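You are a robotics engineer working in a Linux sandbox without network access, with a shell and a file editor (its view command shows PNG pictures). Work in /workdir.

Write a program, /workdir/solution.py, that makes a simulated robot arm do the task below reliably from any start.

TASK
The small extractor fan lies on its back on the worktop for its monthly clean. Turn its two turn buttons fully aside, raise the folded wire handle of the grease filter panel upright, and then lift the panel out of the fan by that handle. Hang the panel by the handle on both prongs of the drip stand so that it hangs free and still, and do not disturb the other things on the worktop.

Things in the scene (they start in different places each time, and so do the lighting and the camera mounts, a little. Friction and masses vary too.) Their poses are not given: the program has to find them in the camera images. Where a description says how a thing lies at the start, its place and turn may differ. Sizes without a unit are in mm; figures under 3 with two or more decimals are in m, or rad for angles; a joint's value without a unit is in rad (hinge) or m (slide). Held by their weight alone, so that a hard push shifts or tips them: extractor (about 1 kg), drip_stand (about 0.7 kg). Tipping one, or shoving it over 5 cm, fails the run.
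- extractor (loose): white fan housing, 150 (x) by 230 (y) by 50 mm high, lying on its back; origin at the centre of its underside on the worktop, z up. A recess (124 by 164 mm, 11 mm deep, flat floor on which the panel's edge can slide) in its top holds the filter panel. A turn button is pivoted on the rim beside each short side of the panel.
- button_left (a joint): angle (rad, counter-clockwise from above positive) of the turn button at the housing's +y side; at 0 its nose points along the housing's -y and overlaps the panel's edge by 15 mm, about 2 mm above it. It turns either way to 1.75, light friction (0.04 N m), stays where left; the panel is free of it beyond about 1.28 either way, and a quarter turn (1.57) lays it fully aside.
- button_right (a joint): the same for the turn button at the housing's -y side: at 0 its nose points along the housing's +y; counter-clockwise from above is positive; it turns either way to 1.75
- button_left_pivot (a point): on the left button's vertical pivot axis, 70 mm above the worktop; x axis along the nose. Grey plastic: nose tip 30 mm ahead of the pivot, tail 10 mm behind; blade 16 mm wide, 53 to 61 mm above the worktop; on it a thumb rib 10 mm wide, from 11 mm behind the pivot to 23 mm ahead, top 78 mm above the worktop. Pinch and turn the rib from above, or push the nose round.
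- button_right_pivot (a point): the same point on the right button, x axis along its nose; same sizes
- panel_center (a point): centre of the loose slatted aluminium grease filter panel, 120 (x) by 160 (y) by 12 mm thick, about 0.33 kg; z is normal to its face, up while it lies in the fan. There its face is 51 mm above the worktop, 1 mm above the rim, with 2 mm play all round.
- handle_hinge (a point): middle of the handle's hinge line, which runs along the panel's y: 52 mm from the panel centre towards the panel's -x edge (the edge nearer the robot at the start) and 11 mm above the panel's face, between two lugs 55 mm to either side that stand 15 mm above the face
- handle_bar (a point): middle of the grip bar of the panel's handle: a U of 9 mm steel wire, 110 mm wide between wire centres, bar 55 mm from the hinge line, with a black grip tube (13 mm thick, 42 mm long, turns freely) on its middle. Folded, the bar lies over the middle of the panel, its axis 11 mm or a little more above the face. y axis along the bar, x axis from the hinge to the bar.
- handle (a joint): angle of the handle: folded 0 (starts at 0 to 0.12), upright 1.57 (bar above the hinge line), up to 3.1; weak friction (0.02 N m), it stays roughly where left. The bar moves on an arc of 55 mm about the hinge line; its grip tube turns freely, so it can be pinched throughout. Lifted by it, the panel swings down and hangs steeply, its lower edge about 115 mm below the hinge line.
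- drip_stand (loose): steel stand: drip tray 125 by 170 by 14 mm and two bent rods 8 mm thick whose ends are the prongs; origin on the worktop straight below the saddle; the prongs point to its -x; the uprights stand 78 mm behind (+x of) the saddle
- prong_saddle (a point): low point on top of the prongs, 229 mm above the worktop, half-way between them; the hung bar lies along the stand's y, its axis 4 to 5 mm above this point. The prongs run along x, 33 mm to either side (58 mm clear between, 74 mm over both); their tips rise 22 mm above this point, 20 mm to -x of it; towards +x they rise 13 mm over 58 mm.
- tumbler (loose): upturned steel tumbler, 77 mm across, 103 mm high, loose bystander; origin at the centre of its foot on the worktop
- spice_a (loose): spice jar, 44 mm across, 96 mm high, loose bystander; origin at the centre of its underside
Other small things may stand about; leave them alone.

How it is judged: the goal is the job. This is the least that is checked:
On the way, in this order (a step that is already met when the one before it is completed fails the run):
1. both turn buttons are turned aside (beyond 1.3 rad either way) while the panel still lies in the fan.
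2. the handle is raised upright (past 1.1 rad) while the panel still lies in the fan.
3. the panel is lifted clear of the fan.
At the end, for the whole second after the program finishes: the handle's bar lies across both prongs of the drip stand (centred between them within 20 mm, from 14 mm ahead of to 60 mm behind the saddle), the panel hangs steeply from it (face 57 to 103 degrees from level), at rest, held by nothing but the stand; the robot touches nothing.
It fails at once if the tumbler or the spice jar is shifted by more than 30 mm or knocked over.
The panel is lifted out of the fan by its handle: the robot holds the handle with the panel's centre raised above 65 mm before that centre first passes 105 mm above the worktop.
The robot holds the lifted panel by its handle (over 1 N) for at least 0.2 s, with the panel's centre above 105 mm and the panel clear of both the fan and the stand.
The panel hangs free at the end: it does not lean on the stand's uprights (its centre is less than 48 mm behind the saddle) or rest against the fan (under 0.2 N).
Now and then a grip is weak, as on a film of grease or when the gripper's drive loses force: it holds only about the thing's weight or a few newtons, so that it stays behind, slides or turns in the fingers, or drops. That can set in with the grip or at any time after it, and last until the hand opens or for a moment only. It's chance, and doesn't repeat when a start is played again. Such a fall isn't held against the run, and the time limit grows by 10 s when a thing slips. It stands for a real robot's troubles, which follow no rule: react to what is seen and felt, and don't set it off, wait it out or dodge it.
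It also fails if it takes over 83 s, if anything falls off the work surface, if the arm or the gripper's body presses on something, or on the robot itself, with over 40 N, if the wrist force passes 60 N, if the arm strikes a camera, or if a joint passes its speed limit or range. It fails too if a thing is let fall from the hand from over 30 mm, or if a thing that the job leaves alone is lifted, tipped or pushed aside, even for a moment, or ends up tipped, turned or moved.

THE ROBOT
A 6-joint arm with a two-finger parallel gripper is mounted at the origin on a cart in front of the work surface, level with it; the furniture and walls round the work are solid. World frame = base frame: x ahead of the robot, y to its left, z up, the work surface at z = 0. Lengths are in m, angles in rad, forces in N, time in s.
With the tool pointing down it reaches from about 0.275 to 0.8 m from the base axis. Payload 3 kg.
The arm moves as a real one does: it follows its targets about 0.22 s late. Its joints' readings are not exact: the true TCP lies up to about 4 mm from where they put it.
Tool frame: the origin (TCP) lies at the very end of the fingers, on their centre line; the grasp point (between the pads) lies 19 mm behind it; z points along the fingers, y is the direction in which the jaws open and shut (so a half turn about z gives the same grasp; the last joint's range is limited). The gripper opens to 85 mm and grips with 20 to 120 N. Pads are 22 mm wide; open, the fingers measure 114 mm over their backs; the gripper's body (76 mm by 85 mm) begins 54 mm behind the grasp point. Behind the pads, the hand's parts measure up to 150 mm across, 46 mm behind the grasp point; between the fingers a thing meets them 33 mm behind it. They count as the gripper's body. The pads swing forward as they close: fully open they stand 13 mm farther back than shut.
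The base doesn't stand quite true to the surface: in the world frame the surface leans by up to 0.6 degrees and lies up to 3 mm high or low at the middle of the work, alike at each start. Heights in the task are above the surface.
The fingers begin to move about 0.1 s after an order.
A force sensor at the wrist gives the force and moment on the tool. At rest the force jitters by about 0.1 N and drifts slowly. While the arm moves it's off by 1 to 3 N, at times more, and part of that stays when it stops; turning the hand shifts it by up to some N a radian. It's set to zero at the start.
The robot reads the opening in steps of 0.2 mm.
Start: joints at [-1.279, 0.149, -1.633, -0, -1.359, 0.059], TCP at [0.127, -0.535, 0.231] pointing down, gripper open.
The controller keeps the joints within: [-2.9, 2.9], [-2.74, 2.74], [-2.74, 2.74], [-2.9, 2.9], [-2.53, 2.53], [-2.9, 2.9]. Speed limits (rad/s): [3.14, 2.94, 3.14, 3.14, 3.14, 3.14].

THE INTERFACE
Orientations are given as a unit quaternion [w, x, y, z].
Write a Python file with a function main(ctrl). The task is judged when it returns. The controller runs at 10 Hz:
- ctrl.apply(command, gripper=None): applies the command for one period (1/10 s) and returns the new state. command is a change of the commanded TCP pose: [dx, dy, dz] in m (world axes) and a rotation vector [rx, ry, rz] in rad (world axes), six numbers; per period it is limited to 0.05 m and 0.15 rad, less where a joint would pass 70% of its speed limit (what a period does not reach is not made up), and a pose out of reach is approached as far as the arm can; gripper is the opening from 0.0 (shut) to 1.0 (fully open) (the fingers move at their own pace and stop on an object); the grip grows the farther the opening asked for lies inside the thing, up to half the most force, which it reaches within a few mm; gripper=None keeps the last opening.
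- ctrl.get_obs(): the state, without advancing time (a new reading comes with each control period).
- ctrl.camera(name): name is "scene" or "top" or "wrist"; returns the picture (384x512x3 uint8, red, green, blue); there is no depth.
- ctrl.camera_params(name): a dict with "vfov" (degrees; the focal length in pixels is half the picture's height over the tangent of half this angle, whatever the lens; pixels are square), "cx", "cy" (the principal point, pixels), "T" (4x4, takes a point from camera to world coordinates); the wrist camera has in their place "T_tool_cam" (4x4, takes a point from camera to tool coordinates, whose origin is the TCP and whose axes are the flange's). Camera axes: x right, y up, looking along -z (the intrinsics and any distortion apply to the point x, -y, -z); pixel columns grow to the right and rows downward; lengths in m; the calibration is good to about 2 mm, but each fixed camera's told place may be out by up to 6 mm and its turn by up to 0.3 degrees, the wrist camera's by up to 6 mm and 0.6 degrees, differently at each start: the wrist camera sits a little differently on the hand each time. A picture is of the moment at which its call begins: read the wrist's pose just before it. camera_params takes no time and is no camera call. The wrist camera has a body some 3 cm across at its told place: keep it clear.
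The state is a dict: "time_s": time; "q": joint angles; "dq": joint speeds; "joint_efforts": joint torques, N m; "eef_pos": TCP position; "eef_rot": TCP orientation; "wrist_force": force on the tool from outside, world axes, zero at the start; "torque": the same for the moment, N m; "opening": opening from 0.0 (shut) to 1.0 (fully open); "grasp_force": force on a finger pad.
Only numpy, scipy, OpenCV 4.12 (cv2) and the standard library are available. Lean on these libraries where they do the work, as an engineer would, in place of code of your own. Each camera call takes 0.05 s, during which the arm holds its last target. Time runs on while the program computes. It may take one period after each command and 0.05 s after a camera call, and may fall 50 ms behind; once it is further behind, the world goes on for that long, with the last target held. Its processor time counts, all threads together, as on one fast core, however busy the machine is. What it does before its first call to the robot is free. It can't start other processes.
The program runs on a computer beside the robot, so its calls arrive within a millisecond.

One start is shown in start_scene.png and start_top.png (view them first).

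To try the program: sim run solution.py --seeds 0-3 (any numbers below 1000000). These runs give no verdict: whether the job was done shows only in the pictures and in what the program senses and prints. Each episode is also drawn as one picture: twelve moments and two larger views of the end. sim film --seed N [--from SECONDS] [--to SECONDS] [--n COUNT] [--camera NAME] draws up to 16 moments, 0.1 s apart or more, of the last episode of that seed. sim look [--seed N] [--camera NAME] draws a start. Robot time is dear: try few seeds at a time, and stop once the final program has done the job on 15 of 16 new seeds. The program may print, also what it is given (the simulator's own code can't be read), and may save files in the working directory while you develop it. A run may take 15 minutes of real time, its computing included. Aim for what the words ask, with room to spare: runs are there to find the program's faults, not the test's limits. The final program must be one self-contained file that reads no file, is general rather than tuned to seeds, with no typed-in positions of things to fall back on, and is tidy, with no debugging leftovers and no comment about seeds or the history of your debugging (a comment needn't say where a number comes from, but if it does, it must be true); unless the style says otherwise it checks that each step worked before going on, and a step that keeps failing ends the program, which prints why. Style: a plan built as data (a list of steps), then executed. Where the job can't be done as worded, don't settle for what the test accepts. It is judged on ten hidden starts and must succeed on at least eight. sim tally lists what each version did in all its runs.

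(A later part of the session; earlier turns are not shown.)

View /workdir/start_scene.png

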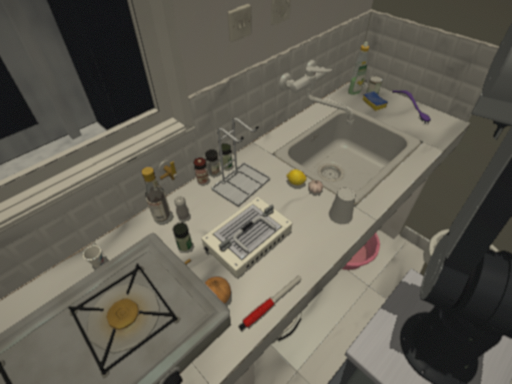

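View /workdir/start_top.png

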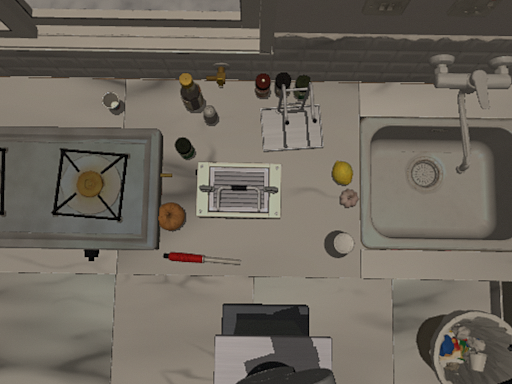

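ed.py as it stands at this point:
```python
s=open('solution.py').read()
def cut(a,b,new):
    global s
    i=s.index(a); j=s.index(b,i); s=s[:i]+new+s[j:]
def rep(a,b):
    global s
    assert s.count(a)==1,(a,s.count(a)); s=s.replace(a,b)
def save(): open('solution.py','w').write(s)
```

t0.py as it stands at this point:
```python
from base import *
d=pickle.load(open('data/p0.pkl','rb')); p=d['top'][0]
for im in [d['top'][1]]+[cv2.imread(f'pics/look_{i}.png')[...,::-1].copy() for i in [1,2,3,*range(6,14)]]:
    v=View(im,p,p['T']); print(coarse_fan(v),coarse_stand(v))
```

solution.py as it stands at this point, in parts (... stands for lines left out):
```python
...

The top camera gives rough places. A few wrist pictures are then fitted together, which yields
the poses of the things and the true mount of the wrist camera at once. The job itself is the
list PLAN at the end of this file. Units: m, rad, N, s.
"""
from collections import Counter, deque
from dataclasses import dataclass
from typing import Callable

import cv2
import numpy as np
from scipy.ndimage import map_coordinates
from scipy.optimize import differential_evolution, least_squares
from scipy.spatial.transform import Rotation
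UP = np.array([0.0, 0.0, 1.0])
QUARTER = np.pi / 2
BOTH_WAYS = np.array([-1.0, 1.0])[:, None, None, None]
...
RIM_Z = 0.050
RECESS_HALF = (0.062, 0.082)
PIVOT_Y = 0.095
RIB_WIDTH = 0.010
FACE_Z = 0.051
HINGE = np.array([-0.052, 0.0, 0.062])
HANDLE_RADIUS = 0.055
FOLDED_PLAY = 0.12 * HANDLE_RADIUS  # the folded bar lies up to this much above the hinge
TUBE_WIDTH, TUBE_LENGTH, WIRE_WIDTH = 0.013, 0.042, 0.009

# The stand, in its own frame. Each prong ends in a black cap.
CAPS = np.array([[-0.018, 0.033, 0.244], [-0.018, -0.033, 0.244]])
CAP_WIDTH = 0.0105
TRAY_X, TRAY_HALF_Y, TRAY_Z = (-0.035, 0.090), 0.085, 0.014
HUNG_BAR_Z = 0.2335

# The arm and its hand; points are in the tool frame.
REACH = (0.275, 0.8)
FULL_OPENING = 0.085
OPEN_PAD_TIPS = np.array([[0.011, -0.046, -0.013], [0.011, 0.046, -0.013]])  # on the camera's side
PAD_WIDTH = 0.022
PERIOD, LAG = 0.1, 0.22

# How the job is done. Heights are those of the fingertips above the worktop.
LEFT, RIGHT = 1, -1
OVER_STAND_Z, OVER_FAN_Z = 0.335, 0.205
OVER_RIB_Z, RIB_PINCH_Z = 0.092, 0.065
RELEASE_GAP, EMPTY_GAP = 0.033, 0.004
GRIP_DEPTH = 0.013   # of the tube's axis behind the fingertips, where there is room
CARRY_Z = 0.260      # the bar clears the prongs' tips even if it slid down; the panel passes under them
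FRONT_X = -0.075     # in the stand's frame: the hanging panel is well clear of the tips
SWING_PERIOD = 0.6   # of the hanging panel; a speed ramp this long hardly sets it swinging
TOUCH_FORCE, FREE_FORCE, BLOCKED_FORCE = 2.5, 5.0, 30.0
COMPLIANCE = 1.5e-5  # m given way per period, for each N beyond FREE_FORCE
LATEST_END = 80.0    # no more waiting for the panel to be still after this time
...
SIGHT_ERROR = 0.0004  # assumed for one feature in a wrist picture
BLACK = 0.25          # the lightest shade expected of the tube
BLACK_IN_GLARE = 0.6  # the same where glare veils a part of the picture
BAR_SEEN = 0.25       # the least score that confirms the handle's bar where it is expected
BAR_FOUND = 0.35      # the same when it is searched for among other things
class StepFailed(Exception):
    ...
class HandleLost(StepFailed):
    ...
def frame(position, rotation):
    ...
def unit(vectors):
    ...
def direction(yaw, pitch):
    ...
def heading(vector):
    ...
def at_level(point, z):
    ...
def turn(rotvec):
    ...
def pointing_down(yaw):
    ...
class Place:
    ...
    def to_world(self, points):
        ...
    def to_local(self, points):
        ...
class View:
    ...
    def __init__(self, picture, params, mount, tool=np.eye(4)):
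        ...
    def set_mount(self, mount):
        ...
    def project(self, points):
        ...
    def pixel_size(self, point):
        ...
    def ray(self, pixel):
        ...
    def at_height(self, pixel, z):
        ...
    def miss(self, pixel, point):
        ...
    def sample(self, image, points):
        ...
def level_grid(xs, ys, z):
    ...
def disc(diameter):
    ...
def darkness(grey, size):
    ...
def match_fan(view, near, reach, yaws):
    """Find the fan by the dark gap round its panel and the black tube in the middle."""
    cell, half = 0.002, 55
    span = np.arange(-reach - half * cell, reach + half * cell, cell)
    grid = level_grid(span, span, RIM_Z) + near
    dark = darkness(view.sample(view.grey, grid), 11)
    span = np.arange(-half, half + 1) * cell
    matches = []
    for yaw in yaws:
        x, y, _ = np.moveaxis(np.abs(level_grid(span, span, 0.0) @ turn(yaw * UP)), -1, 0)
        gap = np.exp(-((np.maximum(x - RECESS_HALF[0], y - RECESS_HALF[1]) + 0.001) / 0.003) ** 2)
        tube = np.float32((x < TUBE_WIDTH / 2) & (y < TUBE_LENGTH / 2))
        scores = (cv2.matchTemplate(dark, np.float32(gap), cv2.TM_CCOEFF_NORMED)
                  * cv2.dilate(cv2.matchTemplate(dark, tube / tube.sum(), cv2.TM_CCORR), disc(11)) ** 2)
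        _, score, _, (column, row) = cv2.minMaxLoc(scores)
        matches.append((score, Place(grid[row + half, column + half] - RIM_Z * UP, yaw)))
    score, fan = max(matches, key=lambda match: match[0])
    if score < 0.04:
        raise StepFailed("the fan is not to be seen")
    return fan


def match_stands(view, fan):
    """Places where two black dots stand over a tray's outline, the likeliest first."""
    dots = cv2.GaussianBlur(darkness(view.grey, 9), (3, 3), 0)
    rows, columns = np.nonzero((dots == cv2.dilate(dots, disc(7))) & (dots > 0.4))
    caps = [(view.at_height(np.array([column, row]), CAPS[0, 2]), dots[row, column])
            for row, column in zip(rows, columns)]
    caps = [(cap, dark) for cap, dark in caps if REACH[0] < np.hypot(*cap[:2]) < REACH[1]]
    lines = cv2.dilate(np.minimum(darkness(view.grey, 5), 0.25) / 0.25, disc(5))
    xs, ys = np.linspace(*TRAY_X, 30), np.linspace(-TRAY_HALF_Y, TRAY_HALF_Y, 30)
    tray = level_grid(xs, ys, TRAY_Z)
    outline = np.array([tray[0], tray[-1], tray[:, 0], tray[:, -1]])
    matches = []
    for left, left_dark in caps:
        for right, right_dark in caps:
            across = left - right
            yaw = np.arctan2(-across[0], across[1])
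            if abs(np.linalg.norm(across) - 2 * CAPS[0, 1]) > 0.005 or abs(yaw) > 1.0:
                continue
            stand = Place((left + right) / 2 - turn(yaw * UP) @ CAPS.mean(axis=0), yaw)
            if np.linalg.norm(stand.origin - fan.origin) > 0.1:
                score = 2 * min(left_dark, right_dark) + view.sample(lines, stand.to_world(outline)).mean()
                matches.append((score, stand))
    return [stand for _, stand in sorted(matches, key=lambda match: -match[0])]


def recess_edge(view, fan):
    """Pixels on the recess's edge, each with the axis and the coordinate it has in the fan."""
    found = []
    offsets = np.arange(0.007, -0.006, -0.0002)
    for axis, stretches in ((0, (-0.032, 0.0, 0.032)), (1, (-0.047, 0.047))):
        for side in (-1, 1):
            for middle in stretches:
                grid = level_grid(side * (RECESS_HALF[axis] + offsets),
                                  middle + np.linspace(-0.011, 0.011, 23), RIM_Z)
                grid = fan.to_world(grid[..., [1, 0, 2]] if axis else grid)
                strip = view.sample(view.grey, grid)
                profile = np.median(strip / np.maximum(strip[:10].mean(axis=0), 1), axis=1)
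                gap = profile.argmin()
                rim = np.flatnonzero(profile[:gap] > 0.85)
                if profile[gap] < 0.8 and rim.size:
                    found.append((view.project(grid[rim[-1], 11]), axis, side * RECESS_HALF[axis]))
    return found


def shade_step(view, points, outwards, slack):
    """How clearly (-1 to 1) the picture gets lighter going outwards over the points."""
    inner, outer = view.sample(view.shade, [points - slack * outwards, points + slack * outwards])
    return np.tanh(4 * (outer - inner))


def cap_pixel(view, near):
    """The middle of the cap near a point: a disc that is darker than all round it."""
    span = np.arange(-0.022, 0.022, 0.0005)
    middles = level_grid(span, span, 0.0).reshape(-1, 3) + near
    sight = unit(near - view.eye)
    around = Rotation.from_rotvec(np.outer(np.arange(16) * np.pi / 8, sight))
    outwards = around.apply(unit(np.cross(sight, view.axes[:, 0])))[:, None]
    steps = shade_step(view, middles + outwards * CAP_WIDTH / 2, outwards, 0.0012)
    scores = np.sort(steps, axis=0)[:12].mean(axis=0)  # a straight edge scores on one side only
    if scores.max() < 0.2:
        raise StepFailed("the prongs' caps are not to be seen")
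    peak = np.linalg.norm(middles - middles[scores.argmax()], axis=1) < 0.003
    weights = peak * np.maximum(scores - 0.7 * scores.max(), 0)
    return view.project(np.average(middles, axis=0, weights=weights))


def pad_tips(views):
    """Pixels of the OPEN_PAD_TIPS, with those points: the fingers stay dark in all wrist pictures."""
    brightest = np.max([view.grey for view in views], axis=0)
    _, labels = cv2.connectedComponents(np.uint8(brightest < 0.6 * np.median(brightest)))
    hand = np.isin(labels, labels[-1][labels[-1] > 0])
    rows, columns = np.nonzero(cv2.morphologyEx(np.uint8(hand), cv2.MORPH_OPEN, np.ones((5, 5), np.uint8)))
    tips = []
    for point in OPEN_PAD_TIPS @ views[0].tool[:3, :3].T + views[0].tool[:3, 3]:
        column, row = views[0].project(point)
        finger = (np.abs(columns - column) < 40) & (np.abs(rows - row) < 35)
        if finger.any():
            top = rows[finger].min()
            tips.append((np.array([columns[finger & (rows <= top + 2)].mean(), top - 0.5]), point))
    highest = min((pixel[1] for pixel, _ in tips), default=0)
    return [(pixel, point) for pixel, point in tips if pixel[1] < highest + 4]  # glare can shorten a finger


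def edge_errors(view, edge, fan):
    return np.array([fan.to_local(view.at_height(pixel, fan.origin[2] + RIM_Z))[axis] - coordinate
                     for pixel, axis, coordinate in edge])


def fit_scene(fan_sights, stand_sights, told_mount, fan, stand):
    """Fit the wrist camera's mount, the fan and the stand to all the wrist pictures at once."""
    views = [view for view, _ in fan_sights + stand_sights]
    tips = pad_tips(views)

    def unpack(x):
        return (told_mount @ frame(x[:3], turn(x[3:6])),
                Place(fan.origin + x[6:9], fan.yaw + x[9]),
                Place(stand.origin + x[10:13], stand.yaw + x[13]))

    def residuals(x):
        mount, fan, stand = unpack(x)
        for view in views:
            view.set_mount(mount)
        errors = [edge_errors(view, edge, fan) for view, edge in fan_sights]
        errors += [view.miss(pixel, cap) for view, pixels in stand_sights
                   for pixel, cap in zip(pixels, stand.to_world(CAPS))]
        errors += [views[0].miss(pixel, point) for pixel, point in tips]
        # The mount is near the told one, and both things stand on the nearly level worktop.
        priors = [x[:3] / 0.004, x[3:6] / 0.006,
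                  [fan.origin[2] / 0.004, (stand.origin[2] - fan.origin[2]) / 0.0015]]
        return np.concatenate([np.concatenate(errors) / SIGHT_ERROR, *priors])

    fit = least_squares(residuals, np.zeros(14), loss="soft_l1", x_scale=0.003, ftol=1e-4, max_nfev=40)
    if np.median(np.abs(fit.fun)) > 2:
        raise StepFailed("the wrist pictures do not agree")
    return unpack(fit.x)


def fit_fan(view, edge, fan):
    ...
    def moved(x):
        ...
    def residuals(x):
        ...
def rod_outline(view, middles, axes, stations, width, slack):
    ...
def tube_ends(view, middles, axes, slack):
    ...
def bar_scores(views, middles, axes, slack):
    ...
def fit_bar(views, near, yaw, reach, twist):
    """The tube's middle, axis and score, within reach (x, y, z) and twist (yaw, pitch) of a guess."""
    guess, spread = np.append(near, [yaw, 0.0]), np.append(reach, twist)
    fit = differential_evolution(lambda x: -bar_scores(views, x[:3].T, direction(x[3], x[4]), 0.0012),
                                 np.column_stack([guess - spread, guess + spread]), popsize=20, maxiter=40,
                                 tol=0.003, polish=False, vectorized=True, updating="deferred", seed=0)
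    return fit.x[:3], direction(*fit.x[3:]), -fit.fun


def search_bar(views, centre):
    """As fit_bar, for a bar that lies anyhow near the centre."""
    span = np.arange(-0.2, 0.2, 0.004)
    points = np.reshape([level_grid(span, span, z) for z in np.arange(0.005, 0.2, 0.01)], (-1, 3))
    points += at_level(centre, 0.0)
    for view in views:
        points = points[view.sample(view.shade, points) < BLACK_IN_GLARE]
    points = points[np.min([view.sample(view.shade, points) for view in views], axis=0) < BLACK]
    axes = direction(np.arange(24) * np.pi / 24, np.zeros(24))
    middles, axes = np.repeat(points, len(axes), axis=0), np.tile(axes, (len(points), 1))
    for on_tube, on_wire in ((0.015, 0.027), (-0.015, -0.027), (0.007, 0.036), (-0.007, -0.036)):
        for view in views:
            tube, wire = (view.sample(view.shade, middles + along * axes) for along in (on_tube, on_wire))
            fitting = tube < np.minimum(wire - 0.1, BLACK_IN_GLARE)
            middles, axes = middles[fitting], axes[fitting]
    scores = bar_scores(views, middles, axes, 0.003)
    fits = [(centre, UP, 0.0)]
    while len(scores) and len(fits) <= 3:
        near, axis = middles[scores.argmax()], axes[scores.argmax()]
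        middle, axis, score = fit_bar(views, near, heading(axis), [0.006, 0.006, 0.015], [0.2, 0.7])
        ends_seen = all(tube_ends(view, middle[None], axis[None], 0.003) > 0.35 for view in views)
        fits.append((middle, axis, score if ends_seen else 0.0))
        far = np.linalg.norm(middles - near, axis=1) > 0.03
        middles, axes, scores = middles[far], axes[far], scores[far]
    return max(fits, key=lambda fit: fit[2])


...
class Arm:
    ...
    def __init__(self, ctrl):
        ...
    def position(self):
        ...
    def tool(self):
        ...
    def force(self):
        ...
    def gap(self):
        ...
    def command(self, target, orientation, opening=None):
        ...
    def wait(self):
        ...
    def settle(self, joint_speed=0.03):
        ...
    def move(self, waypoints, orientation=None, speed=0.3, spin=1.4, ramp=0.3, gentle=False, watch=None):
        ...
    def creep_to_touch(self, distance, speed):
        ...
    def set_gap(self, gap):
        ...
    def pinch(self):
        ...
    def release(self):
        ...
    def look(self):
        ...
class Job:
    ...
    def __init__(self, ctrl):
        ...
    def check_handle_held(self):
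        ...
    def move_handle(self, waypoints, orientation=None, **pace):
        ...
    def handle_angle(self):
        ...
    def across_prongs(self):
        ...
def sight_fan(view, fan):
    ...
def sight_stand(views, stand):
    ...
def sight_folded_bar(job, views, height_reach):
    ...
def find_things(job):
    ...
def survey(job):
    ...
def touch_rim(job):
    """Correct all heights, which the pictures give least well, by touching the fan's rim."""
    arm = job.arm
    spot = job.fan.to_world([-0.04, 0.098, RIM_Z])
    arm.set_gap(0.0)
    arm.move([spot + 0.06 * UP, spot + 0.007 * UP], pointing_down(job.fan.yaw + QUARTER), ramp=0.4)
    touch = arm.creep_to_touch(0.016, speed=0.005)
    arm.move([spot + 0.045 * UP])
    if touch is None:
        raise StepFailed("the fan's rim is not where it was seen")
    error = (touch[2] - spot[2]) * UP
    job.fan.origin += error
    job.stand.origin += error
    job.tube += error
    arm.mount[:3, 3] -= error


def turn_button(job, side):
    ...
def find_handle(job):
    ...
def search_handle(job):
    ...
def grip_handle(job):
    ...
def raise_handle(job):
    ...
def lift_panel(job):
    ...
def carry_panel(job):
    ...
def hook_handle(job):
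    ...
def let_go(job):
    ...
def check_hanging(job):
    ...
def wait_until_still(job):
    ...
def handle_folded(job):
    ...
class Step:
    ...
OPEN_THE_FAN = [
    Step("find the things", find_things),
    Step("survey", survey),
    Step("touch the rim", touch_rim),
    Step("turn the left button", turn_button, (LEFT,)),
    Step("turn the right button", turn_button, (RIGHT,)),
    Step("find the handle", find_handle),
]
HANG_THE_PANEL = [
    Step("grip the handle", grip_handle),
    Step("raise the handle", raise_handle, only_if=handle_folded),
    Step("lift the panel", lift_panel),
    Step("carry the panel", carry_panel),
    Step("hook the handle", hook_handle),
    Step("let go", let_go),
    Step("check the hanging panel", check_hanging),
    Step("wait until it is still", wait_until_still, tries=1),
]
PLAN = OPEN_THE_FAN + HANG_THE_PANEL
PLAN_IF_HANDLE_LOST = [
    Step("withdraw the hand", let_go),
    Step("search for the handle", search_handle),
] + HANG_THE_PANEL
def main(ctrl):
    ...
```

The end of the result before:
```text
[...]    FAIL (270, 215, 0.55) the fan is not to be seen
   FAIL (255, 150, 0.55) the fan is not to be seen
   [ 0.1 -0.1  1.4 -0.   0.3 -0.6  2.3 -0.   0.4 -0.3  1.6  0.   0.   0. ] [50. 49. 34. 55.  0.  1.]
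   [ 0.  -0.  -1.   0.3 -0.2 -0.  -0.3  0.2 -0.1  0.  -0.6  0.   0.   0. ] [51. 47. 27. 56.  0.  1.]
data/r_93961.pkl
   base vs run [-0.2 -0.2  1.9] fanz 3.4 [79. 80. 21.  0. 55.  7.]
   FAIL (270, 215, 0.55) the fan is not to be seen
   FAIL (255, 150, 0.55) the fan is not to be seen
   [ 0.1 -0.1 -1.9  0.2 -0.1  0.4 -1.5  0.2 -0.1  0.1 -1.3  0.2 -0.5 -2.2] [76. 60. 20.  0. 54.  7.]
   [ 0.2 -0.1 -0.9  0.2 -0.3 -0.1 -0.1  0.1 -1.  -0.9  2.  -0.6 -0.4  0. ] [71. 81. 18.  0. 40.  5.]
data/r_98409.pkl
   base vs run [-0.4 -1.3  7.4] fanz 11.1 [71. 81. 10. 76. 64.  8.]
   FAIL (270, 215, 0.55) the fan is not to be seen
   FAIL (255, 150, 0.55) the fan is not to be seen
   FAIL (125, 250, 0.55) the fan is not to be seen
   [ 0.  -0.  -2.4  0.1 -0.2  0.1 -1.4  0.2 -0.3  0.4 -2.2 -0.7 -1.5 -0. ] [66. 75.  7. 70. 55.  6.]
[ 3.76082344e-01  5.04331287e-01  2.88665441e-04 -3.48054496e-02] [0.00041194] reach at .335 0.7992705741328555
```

```bash
cd /workdir; python3 - <<'E'
from ed import *
cut("def pad_tips","def edge_errors","")
rep("    tips = pad_tips(views)\n","")
rep("        errors += [views[0].miss(pixel, point) for pixel, point in tips]\n","")
cut("OPEN_PAD_TIPS","PAD_WIDTH =","")
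rep("# The arm and its hand; points are in the tool frame.","# The arm and its hand.")
rep("[fan.origin[2] / 0.004,","[fan.origin[2] / 0.0025,")
rep("spot + 0.007 * UP]","spot + 0.009 * UP]"); rep("creep_to_touch(0.016,","creep_to_touch(0.018,")
rep('''    score, fan = max(matches, key=lambda match: match[0])
    if score < 0.04:
        raise StepFailed("the fan is not to be seen")
    return fan
''','''    return max(matches, key=lambda match: match[0])[1]
''')
rep('''    return fit.x[:3], direction(*fit.x[3:]), -fit.fun
''','''    middle, axis = fit.x[:3], direction(*fit.x[3:])
    ends = min(tube_ends(view, middle[None], axis[None], 0.003)[0] for view in views)
    return middle, axis, min(-fit.fun, ends)
''')
cut("        middle, axis, score = fit_bar(views, near, heading","        far = ","        fits.append(fit_bar(views, near, heading(axis), [0.006, 0.006, 0.015], [0.2, 0.7]))\n")
cut("def match_stands","def recess_edge",'''def shade_step(view, points, outwards, slack):
    """How clearly (-1 to 1) the picture gets lighter going outwards over the points."""
    inner, outer = view.sample(view.shade, [points - slack * outwards, points + slack * outwards])
    return np.tanh(4 * (outer - inner))


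def match_stands(view, fan):
    """Places where two dark dots stand over a tray's outline, the likeliest first."""
    smooth = cv2.GaussianBlur(view.grey, (3, 3), 0)
    ring = [np.roll(smooth, np.rint(3.5 * direction(angle, 0.0)[:2]).astype(int), axis=(0, 1))
            for angle in np.arange(12) * np.pi / 6]
    dots = 1 - (smooth + 10) / (np.sort(ring, axis=0)[:3].mean(axis=0) + 10)
    rows, columns = np.nonzero((dots == cv2.dilate(dots, disc(7))) & (dots > 0.1))
    caps = [(view.at_height(np.array([column, row]), CAPS[0, 2]), np.tanh(3 * dots[row, column]))
            for row, column in zip(rows, columns)]
    xs, ys = np.linspace(*TRAY_X, 30), np.linspace(-TRAY_HALF_Y, TRAY_HALF_Y, 30)
    tray = level_grid(xs, ys, TRAY_Z)
    outline = np.array([tray[0], tray[-1], tray[:, 0], tray[:, -1]])
    lines = cv2.dilate(np.tanh(8 * darkness(view.grey, 5)), disc(5))
    matches = []
    for (left, left_dark), (right, right_dark) in permutations(caps, 2):
        across = left - right
        yaw = heading(across) - QUARTER
        if abs(yaw) > 0.8 or abs(np.linalg.norm(across) - 2 * CAPS[0, 1]) > 0.005:
            continue
        stand = Place((left + right) / 2 - turn(yaw * UP) @ CAPS.mean(axis=0), yaw)
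        if np.linalg.norm(stand.origin - fan.origin) > 0.1 and REACH[0] < np.linalg.norm(stand.origin) < REACH[1]:
            score = min(left_dark, right_dark) + view.sample(lines, stand.to_world(outline)).mean()
            matches.append((score, stand))
    return [stand for _, stand in sorted(matches, key=lambda match: -match[0])]


''')
import ed
a=ed.s.rindex("def shade_step"); b=ed.s.index("def cap_pixel"); ed.s=ed.s[:a]+ed.s[b:]
rep("        if np.linalg.norm(stand.origin - fan.origin) > 0.1 and REACH[0] < np.linalg.norm(stand.origin) < REACH[1]:","        in_reach = REACH[0] < np.linalg.norm(stand.origin) < REACH[1]\n        if in_reach and np.linalg.norm(stand.origin - fan.origin) > 0.1:")
rep("from typing","from itertools import permutations\nfrom typing")
rep("REACH = (0.275, 0.8)","REACH = (0.3, 0.78)")
save()
E
cat > t12.py <<'E'
import pickle,sys
src=open('solution.py').read().replace("    return [stand for _","    global SC; SC=np.sort([m[0] for m in matches]+[0,0])[::-1]\n    return [stand for _")
exec(src)
from multiprocessing import Pool
cv2.setNumThreads(1)
d=pickle.load(open('data/p0.pkl','rb')); p=d['top'][0]; Y,X=np.mgrid[:384,:512]
def go(im):
    top=View(im,p,p['T']); fan=match_fan(top,top.at_height(top.centre,0),.25,np.radians(np.arange(-45,46,2))); return top,fan,match_stands(top,fan)
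def job(i):
    im=cv2.imread(f'pics/look_{i}.png')[...,::-1].copy(); top,fan,st=go(im); o=f"{i} {fan.origin[:2].round(3)} {st[0].origin[:2].round(3)} {SC[:2].round(2)}"
    for c in (top.project(fan.origin),top.project(st[0].to_world(CAPS[0]))):
        a=(.5*np.exp(-((X-c[0])**2+(Y-c[1])**2)/2/75**2))[...,None]
        _,f,s=go(np.uint8(im*(1-a)+a*np.percentile(im,90)))
        o+=f" | fan {np.linalg.norm(f.origin-fan.origin)*1e3:.0f} rank {[k for k,x in enumerate(s) if np.linalg.norm(x.origin-st[0].origin)<.008]} {SC[:2].round(2)}"
    return o
with Pool(4) as P:
    for r in P.imap(job,[1,2,3,*range(6,38)]): print(r)
E
export OMP_NUM_THREADS=1 OPENBLAS_NUM_THREADS=1; python3 t12.py; python3 t11.py
```

```text
1 [0.505 0.099] [0.672 0.052] [1.98 1.55] | fan 0 rank [0] [1.89 1.45] | fan 0 rank [0] [1.73 1.42]
2 [0.499 0.051] [0.695 0.07 ] [1.97 1.48] | fan 0 rank [0] [1.88 1.41] | fan 0 rank [0] [1.67 1.42]
3 [0.553 0.113] [ 0.716 -0.11 ] [1.96 1.6 ] | fan 0 rank [0] [1.92 1.42] | fan 0 rank [0] [1.65 1.59]
6 [0.475 0.025] [ 0.684 -0.007] [1.94 1.46] | fan 0 rank [0] [1.84 1.41] | fan 0 rank [0] [1.6  1.44]
7 [0.547 0.029] [0.696 0.031] [1.92 1.46] | fan 0 rank [0] [1.79 1.37] | fan 0 rank [0] [1.63 1.36]
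8 [0.559 0.009] [ 0.708 -0.082] [1.92 1.52] | fan 0 rank [0] [1.71 1.41] | fan 0 rank [0] [1.51 1.44]
9 [0.547 0.119] [0.687 0.032] [1.77 1.52] | fan 0 rank [0] [1.61 1.48] | fan 0 rank [2] [1.51 1.47]
10 [0.487 0.095] [0.676 0.078] [1.93 1.42] | fan 0 rank [0] [1.85 1.34] | fan 0 rank [0] [1.68 1.34]
11 [ 0.491 -0.007] [ 0.642 -0.013] [1.94 1.52] | fan 0 rank [0] [1.79 1.48] | fan 0 rank [0] [1.65 1.47]
12 [0.517 0.077] [0.684 0.024] [1.8  1.37] | fan 0 rank [0] [1.64 1.23] | fan 0 rank [0] [1.44 1.29]
13 [0.513 0.045] [ 0.692 -0.069] [1.89 1.56] | fan 0 rank [0] [1.77 1.5 ] | fan 0 rank [2] [1.55 1.52]
14 [0.499 0.073] [0.699 0.004] [1.95 1.55] | fan 0 rank [0] [1.89 1.47] | fan 0 rank [0] [1.72 1.48]
15 [ 0.503 -0.009] [0.723 0.043] [1.93 1.38] | fan 0 rank [0] [1.84 1.33] | fan 0 rank [0] [1.6  1.26]
16 [0.529 0.049] [ 0.696 -0.036] [1.94 1.59] | fan 0 rank [0] [1.76 1.51] | fan 0 rank [1] [1.56 1.53]
17 [0.481 0.095] [0.646 0.108] [1.92 1.19] | fan 0 rank [0] [1.76 1.1 ] | fan 0 rank [0] [1.57 1.11]
18 [0.533 0.095] [ 0.704 -0.04 ] [1.97 1.55] | fan 0 rank [0] [1.88 1.39] | fan 0 rank [0] [1.68 1.45]
19 [ 0.501 -0.007] [0.694 0.02 ] [1.93 1.41] | fan 0 rank [0] [1.79 1.35] | fan 0 rank [0] [1.55 1.28]
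20 [0.483 0.033] [0.676 0.017] [1.89 1.66] | fan 0 rank [0] [1.77 1.59] | fan 0 rank [1] [1.54 1.54]
21 [0.501 0.013] [ 0.705 -0.023] [1.96 1.37] | fan 0 rank [0] [1.87 1.28] | fan 0 rank [0] [1.66 1.31]
22 [0.491 0.123] [0.667 0.079] [1.73 1.59] | fan 16 rank [0] [1.6  1.44] | fan 16 rank [1] [1.46 1.42]
23 [0.505 0.091] [0.681 0.047] [1.85 1.39] | fan 0 rank [0] [1.64 1.27] | fan 0 rank [0] [1.42 1.29]
24 [0.469 0.009] [ 0.682 -0.032] [1.97 1.55] | fan 0 rank [0] [1.9 1.5] | fan 0 rank [0] [1.71 1.5 ]
25 [0.499 0.057] [0.681 0.057] [1.88 1.57] | fan 0 rank [0] [1.74 1.49] | fan 0 rank [0] [1.54 1.51]
26 [0.523 0.041] [ 0.712 -0.028] [1.97 1.48] | fan 0 rank [0] [1.88 1.36] | fan 0 rank [0] [1.67 1.42]
27 [0.503 0.047] [ 0.7   -0.012] [1.81 1.37] | fan 0 rank [0] [1.59 1.28] | fan 2 rank [2] [1.3  1.27]
28 [0.481 0.061] [0.659 0.044] [1.88 1.55] | fan 0 rank [0] [1.69 1.47] | fan 0 rank [0] [1.48 1.47]
29 [0.515 0.107] [0.679 0.055] [1.88 1.53] | fan 0 rank [0] [1.72 1.41] | fan 0 rank [0] [1.51 1.41]
30 [0.513 0.135] [0.687 0.015] [1.96 1.55] | fan 0 rank [0] [1.86 1.35] | fan 0 rank [0] [1.65 1.53]
31 [0.541 0.073] [ 0.682 -0.039] [1.95 1.56] | fan 0 rank [0] [1.86 1.45] | fan 0 rank [0] [1.7  1.54]
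32 [0.517 0.005] [0.698 0.014] [1.89 1.42] | fan 0 rank [0] [1.78 1.33] | fan 0 rank [0] [1.6  1.33]
33 [0.541 0.111] [ 0.707 -0.033] [1.83 1.57] | fan 0 rank [0] [1.73 1.47] | fan 0 rank [1] [1.56 1.5 ]
34 [0.489 0.123] [0.702 0.004] [1.97 1.7 ] | fan 0 rank [0] [1.92 1.7 ] | fan 0 rank [0] [1.73 1.7 ]
35 [0.515 0.025] [0.657 0.039] [1.91 1.52] | fan 0 rank [0] [1.76 1.45] | fan 0 rank [0] [1.64 1.47]
36 [0.559 0.023] [ 0.712 -0.039] [1.93 1.29] | fan 0 rank [0] [1.74 1.21] | fan 0 rank [0] [1.57 1.22]
37 [0.503 0.055] [0.692 0.021] [1.92 1.44] | fan 0 rank [0] [1.74 1.41] | fan 0 rank [0] [1.52 1.43]
[[array([272.8, 222.2]), array([274.1, 115.7])], [array([136.8, 222.5]), array([125.4, 115.3])]]
data/r_65836.pkl
   base vs run [-0.2  0.3 -0.8] fanz 2.1 [71. 60. 11.  0. 72.  8.]
   [ 0.1 -0.2 -0.1  0.1 -0.1 -0.   0.3 -0.   2.8 -1.3 -0.4 -0.5 -0.6  0.2] [54. 36. 35.  0. 62.  7.]
   [ 0.2  0.  -0.3 -0.1 -0.3 -0.1  0.7  0.  -0.1  0.2  0.1 -0.4 -1.   1.7] [50. 38.  4.  0. 55.  8.]
   [ 0.  -0.  -0.1  0.  -0.  -0.1  0.5  0.   0.   0.1  0.1  0.3 -0.3  1. ] [66. 53. 39.  0. 68.  8.]
   [ 0.  -0.1 -0.3  0.2 -0.5  0.1  0.5  0.1 -0.3  0.4  0.1 -0.4 -0.8  0.9] [67. 53. 41.  0. 64.  8.]
data/r_65982.pkl
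   base vs run [-0.1  0.3 -0.2] fanz 1.6 [71. 64. 18. 76.  0.  1.]
   [ 0.1  0.  -0.2 -0.1 -0.1 -0.2  1.1 -0.   0.2  0.1 -0.1  0.   0.   0. ] [51. 40. 11. 50.  0.  1.]
   [ 0.1 -0.  -0.3 -0.1 -0.2 -0.2  1.1 -0.1  0.1  0.2 -0.2  0.   0.   0. ] [46. 37. 10. 48.  0.  1.]
   [ 0.1  0.2 -0.1  0.2  0.  -0.   0.5  0.   0.1  0.1 -0.   0.   0.   0. ] [67. 60. 19. 74.  0.  1.]
   [ 0.  -0.  -0.3  0.2 -0.3  0.1  0.8  0.1 -0.2  0.4 -0.2  0.   0.   0. ] [61. 55. 11. 67.  0.  0.]
data/r_67252.pkl
   base vs run [-0.3  0.3 -0.3] fanz 1.8 [74. 73. -6. 75.  0.  1.]
   [ 0.1 -0.1 -0.2 -0.2 -0.3  0.   0.5  0.  -0.4  0.3 -0.2  0.   0.   0. ] [55. 48. -9. 49.  0.  1.]
   [ 0.2 -0.1 -0.3 -0.  -0.3  0.   0.5  0.  -0.4  0.6  0.2  0.   0.   0. ] [50. 50. -6. 54.  0.  1.]
   [ 0.1  0.  -0.1  0.4  0.1  0.1  0.   0.3  0.1  0.2 -0.3  0.   0.   0. ] [69. 68. -7. 72.  0.  1.]
   [ 0.  -0.1 -0.3  0.1 -0.4  0.2  0.3  0.1 -0.5  0.2  0.1  0.   0.   0. ] [68. 67. -6. 69.  0.  1.]
data/r_68381.pkl
   base vs run [-0.1  0.1 -1.4] fanz 0.8 [79. 76. 33. 74. 83.  7.]
   [-0.   0.  -0.1 -0.1  0.  -0.2  0.4 -0.1  0.1  0.1 -0.  -0.3  0.4  1.1] [61. 48.  5. 46. 72.  2.]
   [ 0.1 -0.  -0.1 -0.1 -0.  -0.2  0.5 -0.   0.   0.   0.  -0.3 -0.   0.7] [51. 49.  3. 48. 65.  3.]
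   [ 0.   0.1 -0.   0.1 -0.1 -0.1  0.3  0.1 -0.1  0.1 -0.2  0.5  0.4  0.2] [74. 71. 31. 71. 81.  3.]
   [-0.  -0.1 -0.1  0.1 -0.1  0.   0.5  0.  -0.2  0.1  0.4 -0.4 -0.2  0.6] [71. 67.  7. 65. 66.  4.]
data/r_69298.pkl
   base vs run [ 0.   0.1 -0.2] fanz 1.4 [85. 92. 31. 80.  0.  1.]
   [ 0.1 -0.2 -0.2  0.1 -0.   0.1  0.1  0.  -0.1  0.1 -0.7  0.   0.   0. ] [70. 74. 27. 65.  0.  1.]
   [ 0.   0.  -0.2 -0.   0.  -0.   0.4  0.1 -0.1  0.2  0.2  0.   0.   0. ] [66. 76. 20. 67.  0.  1.]
   [-0.  -0.1 -0.1  0.1 -0.2 -0.1  0.5 -0.  -0.1 -0.1  0.2  0.   0.   0. ] [83. 91. 30. 78.  0.  1.]
   [-0.1 -0.1 -0.2  0.1 -0.3  0.2  0.3  0.1 -0.4  0.3 -0.2  0.   0.   0. ] [82. 88. 29. 76.  0.  1.]
data/r_72971.pkl
   base vs run [-0.7 -0.2  0.7] fanz 1.6 [83. 82. 23. 76.  0.  1.]
   [ 0.1  0.1 -0.2 -0.1 -0.3  0.   0.9  0.2 -0.2  0.3  0.2  0.   0.   0. ] [65. 54. 11. 53.  0.  1.]
   [ 0.1  0.  -0.2  0.1 -0.  -0.   1.   0.2 -0.   0.2  0.9  0.   0.   0. ] [58. 56. 12. 57.  0.  1.]
   [ 0.1  0.  -0.  -0.   0.  -0.1  0.7  0.1 -0.  -0.   0.6  0.   0.   0. ] [78. 76. 22. 72.  0.  1.]
   [ 0.  -0.  -0.2  0.1 -0.2  0.   0.8  0.1 -0.1  0.3  0.   0.   0.   0. ] [76. 74. 17. 71.  0.  1.]
data/r_73798.pkl
   base vs run [-0.3  0.  -0.3] fanz 1.9 [83. 89. 18. 86. 82.  8.]
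   [-0.1  0.1 -0.2 -0.1  0.   0.   0.6 -0.  -0.2 -0.3  0.7 -0.3 -0.1  0.1] [69. 74. 22. 67. 73.  7.]
   [-0.1  0.  -0.2  0.  -0.  -0.   0.5  0.1 -0.3  0.4  0.7 -0.3 -0.3  0.3] [66. 75.  5. 66. 66.  8.]
   [-0.1  0.1 -0.1  0.1  0.  -0.1  0.6  0.   0.  -0.4  0.5  0.3 -0.2  1.5] [78. 86. 29. 83. 78.  8.]
   [-0.2 -0.  -0.3  0.2 -0.2  0.2  0.4  0.2 -0.3  0.2  0.5 -0.3 -0.5  0. ] [80. 86. 17. 80. 74.  8.]
data/r_76161.pkl
   base vs run [-0.4  0.1  1.1] fanz 2.1 [ 79.  88. -84.  81.  81.   7.]
   [ 0.2  0.1 -0.2 -0.2 -0.2 -0.1  1.1  0.  -0.2 -0.2  0.8 -0.4 -0.5  1.7] [64. 66. 14. 55. 73.  6.]
   [ 0.1  0.1 -0.3 -0.  -0.  -0.   0.9  0.  -0.1  0.8  0.2 -0.5 -0.7  1.7] [61. 66.  6. 60. 68.  6.]
   [ 0.1  0.2 -0.1  0.3 -0.  -0.   0.9  0.2 -0.   0.   0.   0.5 -0.2  0.5] [ 75.  84. -37.  77.  81.   6.]
   [ 0.1  0.  -0.3 -0.  -0.4  0.   0.7  0.  -0.4  0.1  1.  -0.6 -0.7  1.3] [ 77.  82. -70.  74.  66.   7.]
data/r_78044.pkl
   base vs run [-0.2  0.3 -0.2] fanz 1.8 [ 79.  81. -53.   0.   0.   0.]
   [ 0.  -0.1 -0.2 -0.  -0.1  0.1  0.6  0.1  0.5  0.6 -1.3  0.   0.   0. ] [ 63.  78. -40.   0.   0.   0.]
   [-0.   0.1 -0.2  0.  -0.   0.   0.6  0.1  0.1  0.1  0.2  0.   0.   0. ] [ 60.  76. -33.   0.   0.   0.]
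   [ 0.   0.1 -0.1  0.  -0.1 -0.   0.6  0.1  0.1 -0.3  0.6  0.   0.   0. ] [ 77.  61. -53.   0.   0.   0.]
   [-0.  -0.  -0.2  0.2 -0.2  0.1  0.5  0.2  0.1  0.4 -0.4  0.   0.   0. ] [ 73.  81. -44.   0.   0.   0.]
data/r_80993.pkl
   base vs run [-0.6 -0.1  0. ] fanz 1.2 [79. 73. 32. 67.  0.  1.]
   [ 0.1 -0.  -0.3 -0.3 -0.4 -0.1  0.8  0.   0.   0.4 -0.4  0.   0.   0. ] [60. 49. 19. 45.  0.  1.]
   [ 0.1 -0.  -0.3 -0.1 -0.2 -0.3  0.7 -0.   0.9 -0.   0.4  0.   0.   0. ] [56. 54. 16. 49.  0.  1.]
   [ 0.1  0.  -0.1  0.   0.2  0.   0.2  0.1  0.1  0.1  0.   0.   0.   0. ] [73. 67. 31. 62.  0.  1.]
   [ 0.1 -0.1 -0.3 -0.1 -0.3 -0.1  0.6 -0.  -0.2  0.2 -0.3  0.   0.   0. ] [73. 68. 26. 62.  0.  1.]
data/r_91771.pkl
   base vs run [-0.3  0.1  0.2] fanz 1.8 [76. 72. 38.  0. 77.  6.]
   [ 0.  -0.  -0.2 -0.2 -0.3  0.1  0.6  0.   0.4  1.  -0.6 -1.4 -1.9  5.6] [62. 71. 28.  0. 65.  6.]
   [  0.1  -0.   -0.2   0.1  -0.2  -0.1   0.8   0.1   0.1   0.6   0.4  94.1 183.4  -5.8] [58. 70. 24.  0. 28.  7.]
   [ 0.  -0.1 -0.1 -0.   0.  -0.2  0.6 -0.1  0.5 -0.1 -0.3  0.1 -0.1  0.7] [74. 55. 37.  0. 74.  7.]
   [-0.  -0.1 -0.3  0.3 -0.2  0.3  0.6  0.2  0.1  0.9 -0.  -0.7 -0.6  1.3] [73. 72. 34.  0. 64.  6.]
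data/r_91995.pkl
   base vs run [-0.6  0.6 -0.3] fanz 2.0 [ 74.  73. -89.  70.   0.   1.]
   [-0.1 -0.1 -0.1 -0.3 -0.1  0.1  0.2  0.1 -0.2 -0.  -0.5  0.   0.   0. ] [ 56.  48. -34.  45.   0.   1.]
   [-0.2  0.  -0.  -0.1  0.  -0.   0.4  0.1 -0.1  0.2  0.6  0.   0.   0. ] [51. 44.  2. 46.  0.  1.]
   [-0.1  0.1 -0.1 -0.   0.1 -0.1  0.7  0.1  0.1 -0.1  0.3  0.   0.   0. ] [ 72.  72. -73.  67.   0.   1.]
   [-0.3  0.  -0.2 -0.  -0.   0.2  0.3  0.2 -0.2  0.3  0.2  0.   0.   0. ] [ 66.  61. -65.  63.   0.   1.]
data/r_92139.pkl
   base vs run [-0.3  0.6 -1. ] fanz 1.5 [69. 63. 33. 63.  0.  1.]
   [-0.1  0.   0.1  0.1  0.  -0.1  0.7  0.1  0.   0.1  0.2  0.   0.   0. ] [49. 37. 16. 36.  0.  1.]
   [-0.2  0.  -0.1  0.2 -0.2 -0.1  0.5  0.1 -0.2  0.2  0.5  0.   0.   0. ] [43. 42. 19. 41.  0.  1.]
   [ 0.   0.1  0.1 -0.1  0.  -0.2  0.3  0.   0.  -0.  -0.1  0.   0.   0. ] [65. 58. 32. 60.  0.  1.]
   [ 0.  -0.1 -0.2  0.1 -0.3 -0.1  0.6  0.  -0.3  0.3  0.2  0.   0.   0. ] [61. 56. 23. 54.  0.  1.]
data/r_92325.pkl
   base vs run [-0.4  0.2  0.6] fanz 1.7 [80. 75. 39. 77. 67.  8.]
   [ 0.   0.1 -0.2  0.1  0.2 -0.   0.6 -0.1  1.5  0.6 -0.7 -0.9 -0.2  1.2] [64. 49. 33. 51. 61.  8.]
   [ 0.1  0.1 -0.3 -0.   0.  -0.1  0.8  0.   0.2  0.4 -0.2 -0.5 -0.6  1.5] [59. 54. 27. 57. 54.  7.]
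   [-0.   0.2 -0.2  0.3  0.2  0.   0.4  0.1  1.6  0.5 -0.6  0.2 -0.4  0.5] [74. 69. 36. 74. 66.  7.]
   [ 0.  -0.  -0.3  0.2 -0.2  0.1  0.6  0.1 -0.   0.4 -0.2 -1.2 -0.9  1.3] [76. 68. 37. 70. 56.  6.]
data/r_93091.pkl
   base vs run [-0.6  0.6  0.8] fanz 1.7 [68. 61.  0. 59. 75.  7.]
   [-0.   0.  -0.1  0.1  0.1 -0.   0.6  0.   0.1 -0.2  0.2 -0.7 -0.4  2.2] [48. 37. -7. 37. 62.  7.]
   [ 0.1 -0.  -0.2 -0.1 -0.  -0.1  0.8 -0.  -0.2 -0.1  0.2 -0.5 -0.9  2.4] [42. 40.  0. 39. 55.  7.]
   [ 0.1  0.2 -0.1  0.1  0.1 -0.1  0.4 -0.   0.  -0.3  0.2  0.4 -0.4  1.6] [61. 55. -5. 53. 69.  8.]
   [ 0.1 -0.1 -0.3  0.2 -0.2  0.   0.6  0.1 -0.2  0.1 -0.3 -0.9 -0.9  2.6] [61. 55.  0. 53. 51.  7.]
data/r_93294.pkl
   base vs run [-0.7 -0.2  0.3] fanz 1.7 [ 56.  53. -41.  61.   0.   1.]
   [-0.   0.  -0.1 -0.3 -0.4 -0.   0.4 -0.  -0.2 -0.1  0.1  0.   0.   0. ] [40. 32.  2. 39.  0.  1.]
   [ 0.1  0.  -0.1 -0.1 -0.2 -0.1  0.6 -0.  -0.1  0.1  0.5  0.   0.   0. ] [ 36.  31. -14.  40.   0.   1.]
   [ 0.   0.   0.   0.1 -0.  -0.1  0.8  0.1 -2.5 -0.4  0.4  0.   0.   0. ] [ 51.  47. -30.  55.   0.   1.]
   [ 0.  -0.  -0.2  0.1 -0.3  0.1  0.5  0.1 -0.2  0.1  0.5  0.   0.   0. ] [ 51.  47. -30.  56.   0.   1.]
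data/r_93961.pkl
   base vs run [-0.3  0.1 -0.9] fanz 0.4 [79. 80. 21.  0. 55.  6.]
   [  0.2  -0.2  -0.1  -0.2  -0.4   0.    0.2  -0.1  -1.2  -1.1   3.2 -92.2 -41.5 -60.8] [53. 77. 16.  0. 37.  6.]
   [  0.4   0.   -0.5  -0.1  -0.1   0.    0.7  -0.   -1.1  -1.    3.5 -72.5 129.1 -48.3] [48. 75. 10.  0. 47.  5.]
   [ 0.1 -0.1 -0.2  0.2  0.1  0.1  0.1  0.1  0.  -0.1  0.4  0.1 -0.2 -0.1] [76. 60. 20.  0. 54.  7.]
   [ 0.2 -0.1 -0.3  0.1 -0.3  0.1  0.4  0.1 -1.2 -0.9  3.1 -0.6 -0.4  0.9] [69. 80. 18.  0. 40.  4.]
data/r_98409.pkl
   base vs run [-0.1  0.3 -1.3] fanz 2.0 [ 71.  81. -66.  76.  64.   8.]
   [ 0.1  0.2 -0.2 -0.  -0.1 -0.1  1.1  0.1 -0.2 -0.   0.  -0.6 -0.6  1. ] [55. 61. -1. 53. 57.  7.]
   [ 0.1  0.1 -0.3  0.1 -0.2  0.1  0.8  0.  -0.1  0.7 -0.3 -0.  -1.   0.4] [51. 60.  1. 53. 51.  7.]
   [ 0.1  0.1 -0.1  0.2 -0.1  0.   0.8  0.1 -0.1  0.   0.2  0.5 -0.4  0.5] [66. 77. -4. 71. 61.  7.]
   [ 0.  -0.  -0.4  0.1 -0.4  0.2  0.8  0.1 -0.3  0.6 -0.2 -0.5 -1.1  1. ] [65. 76. -6. 70. 55.  7.]
```

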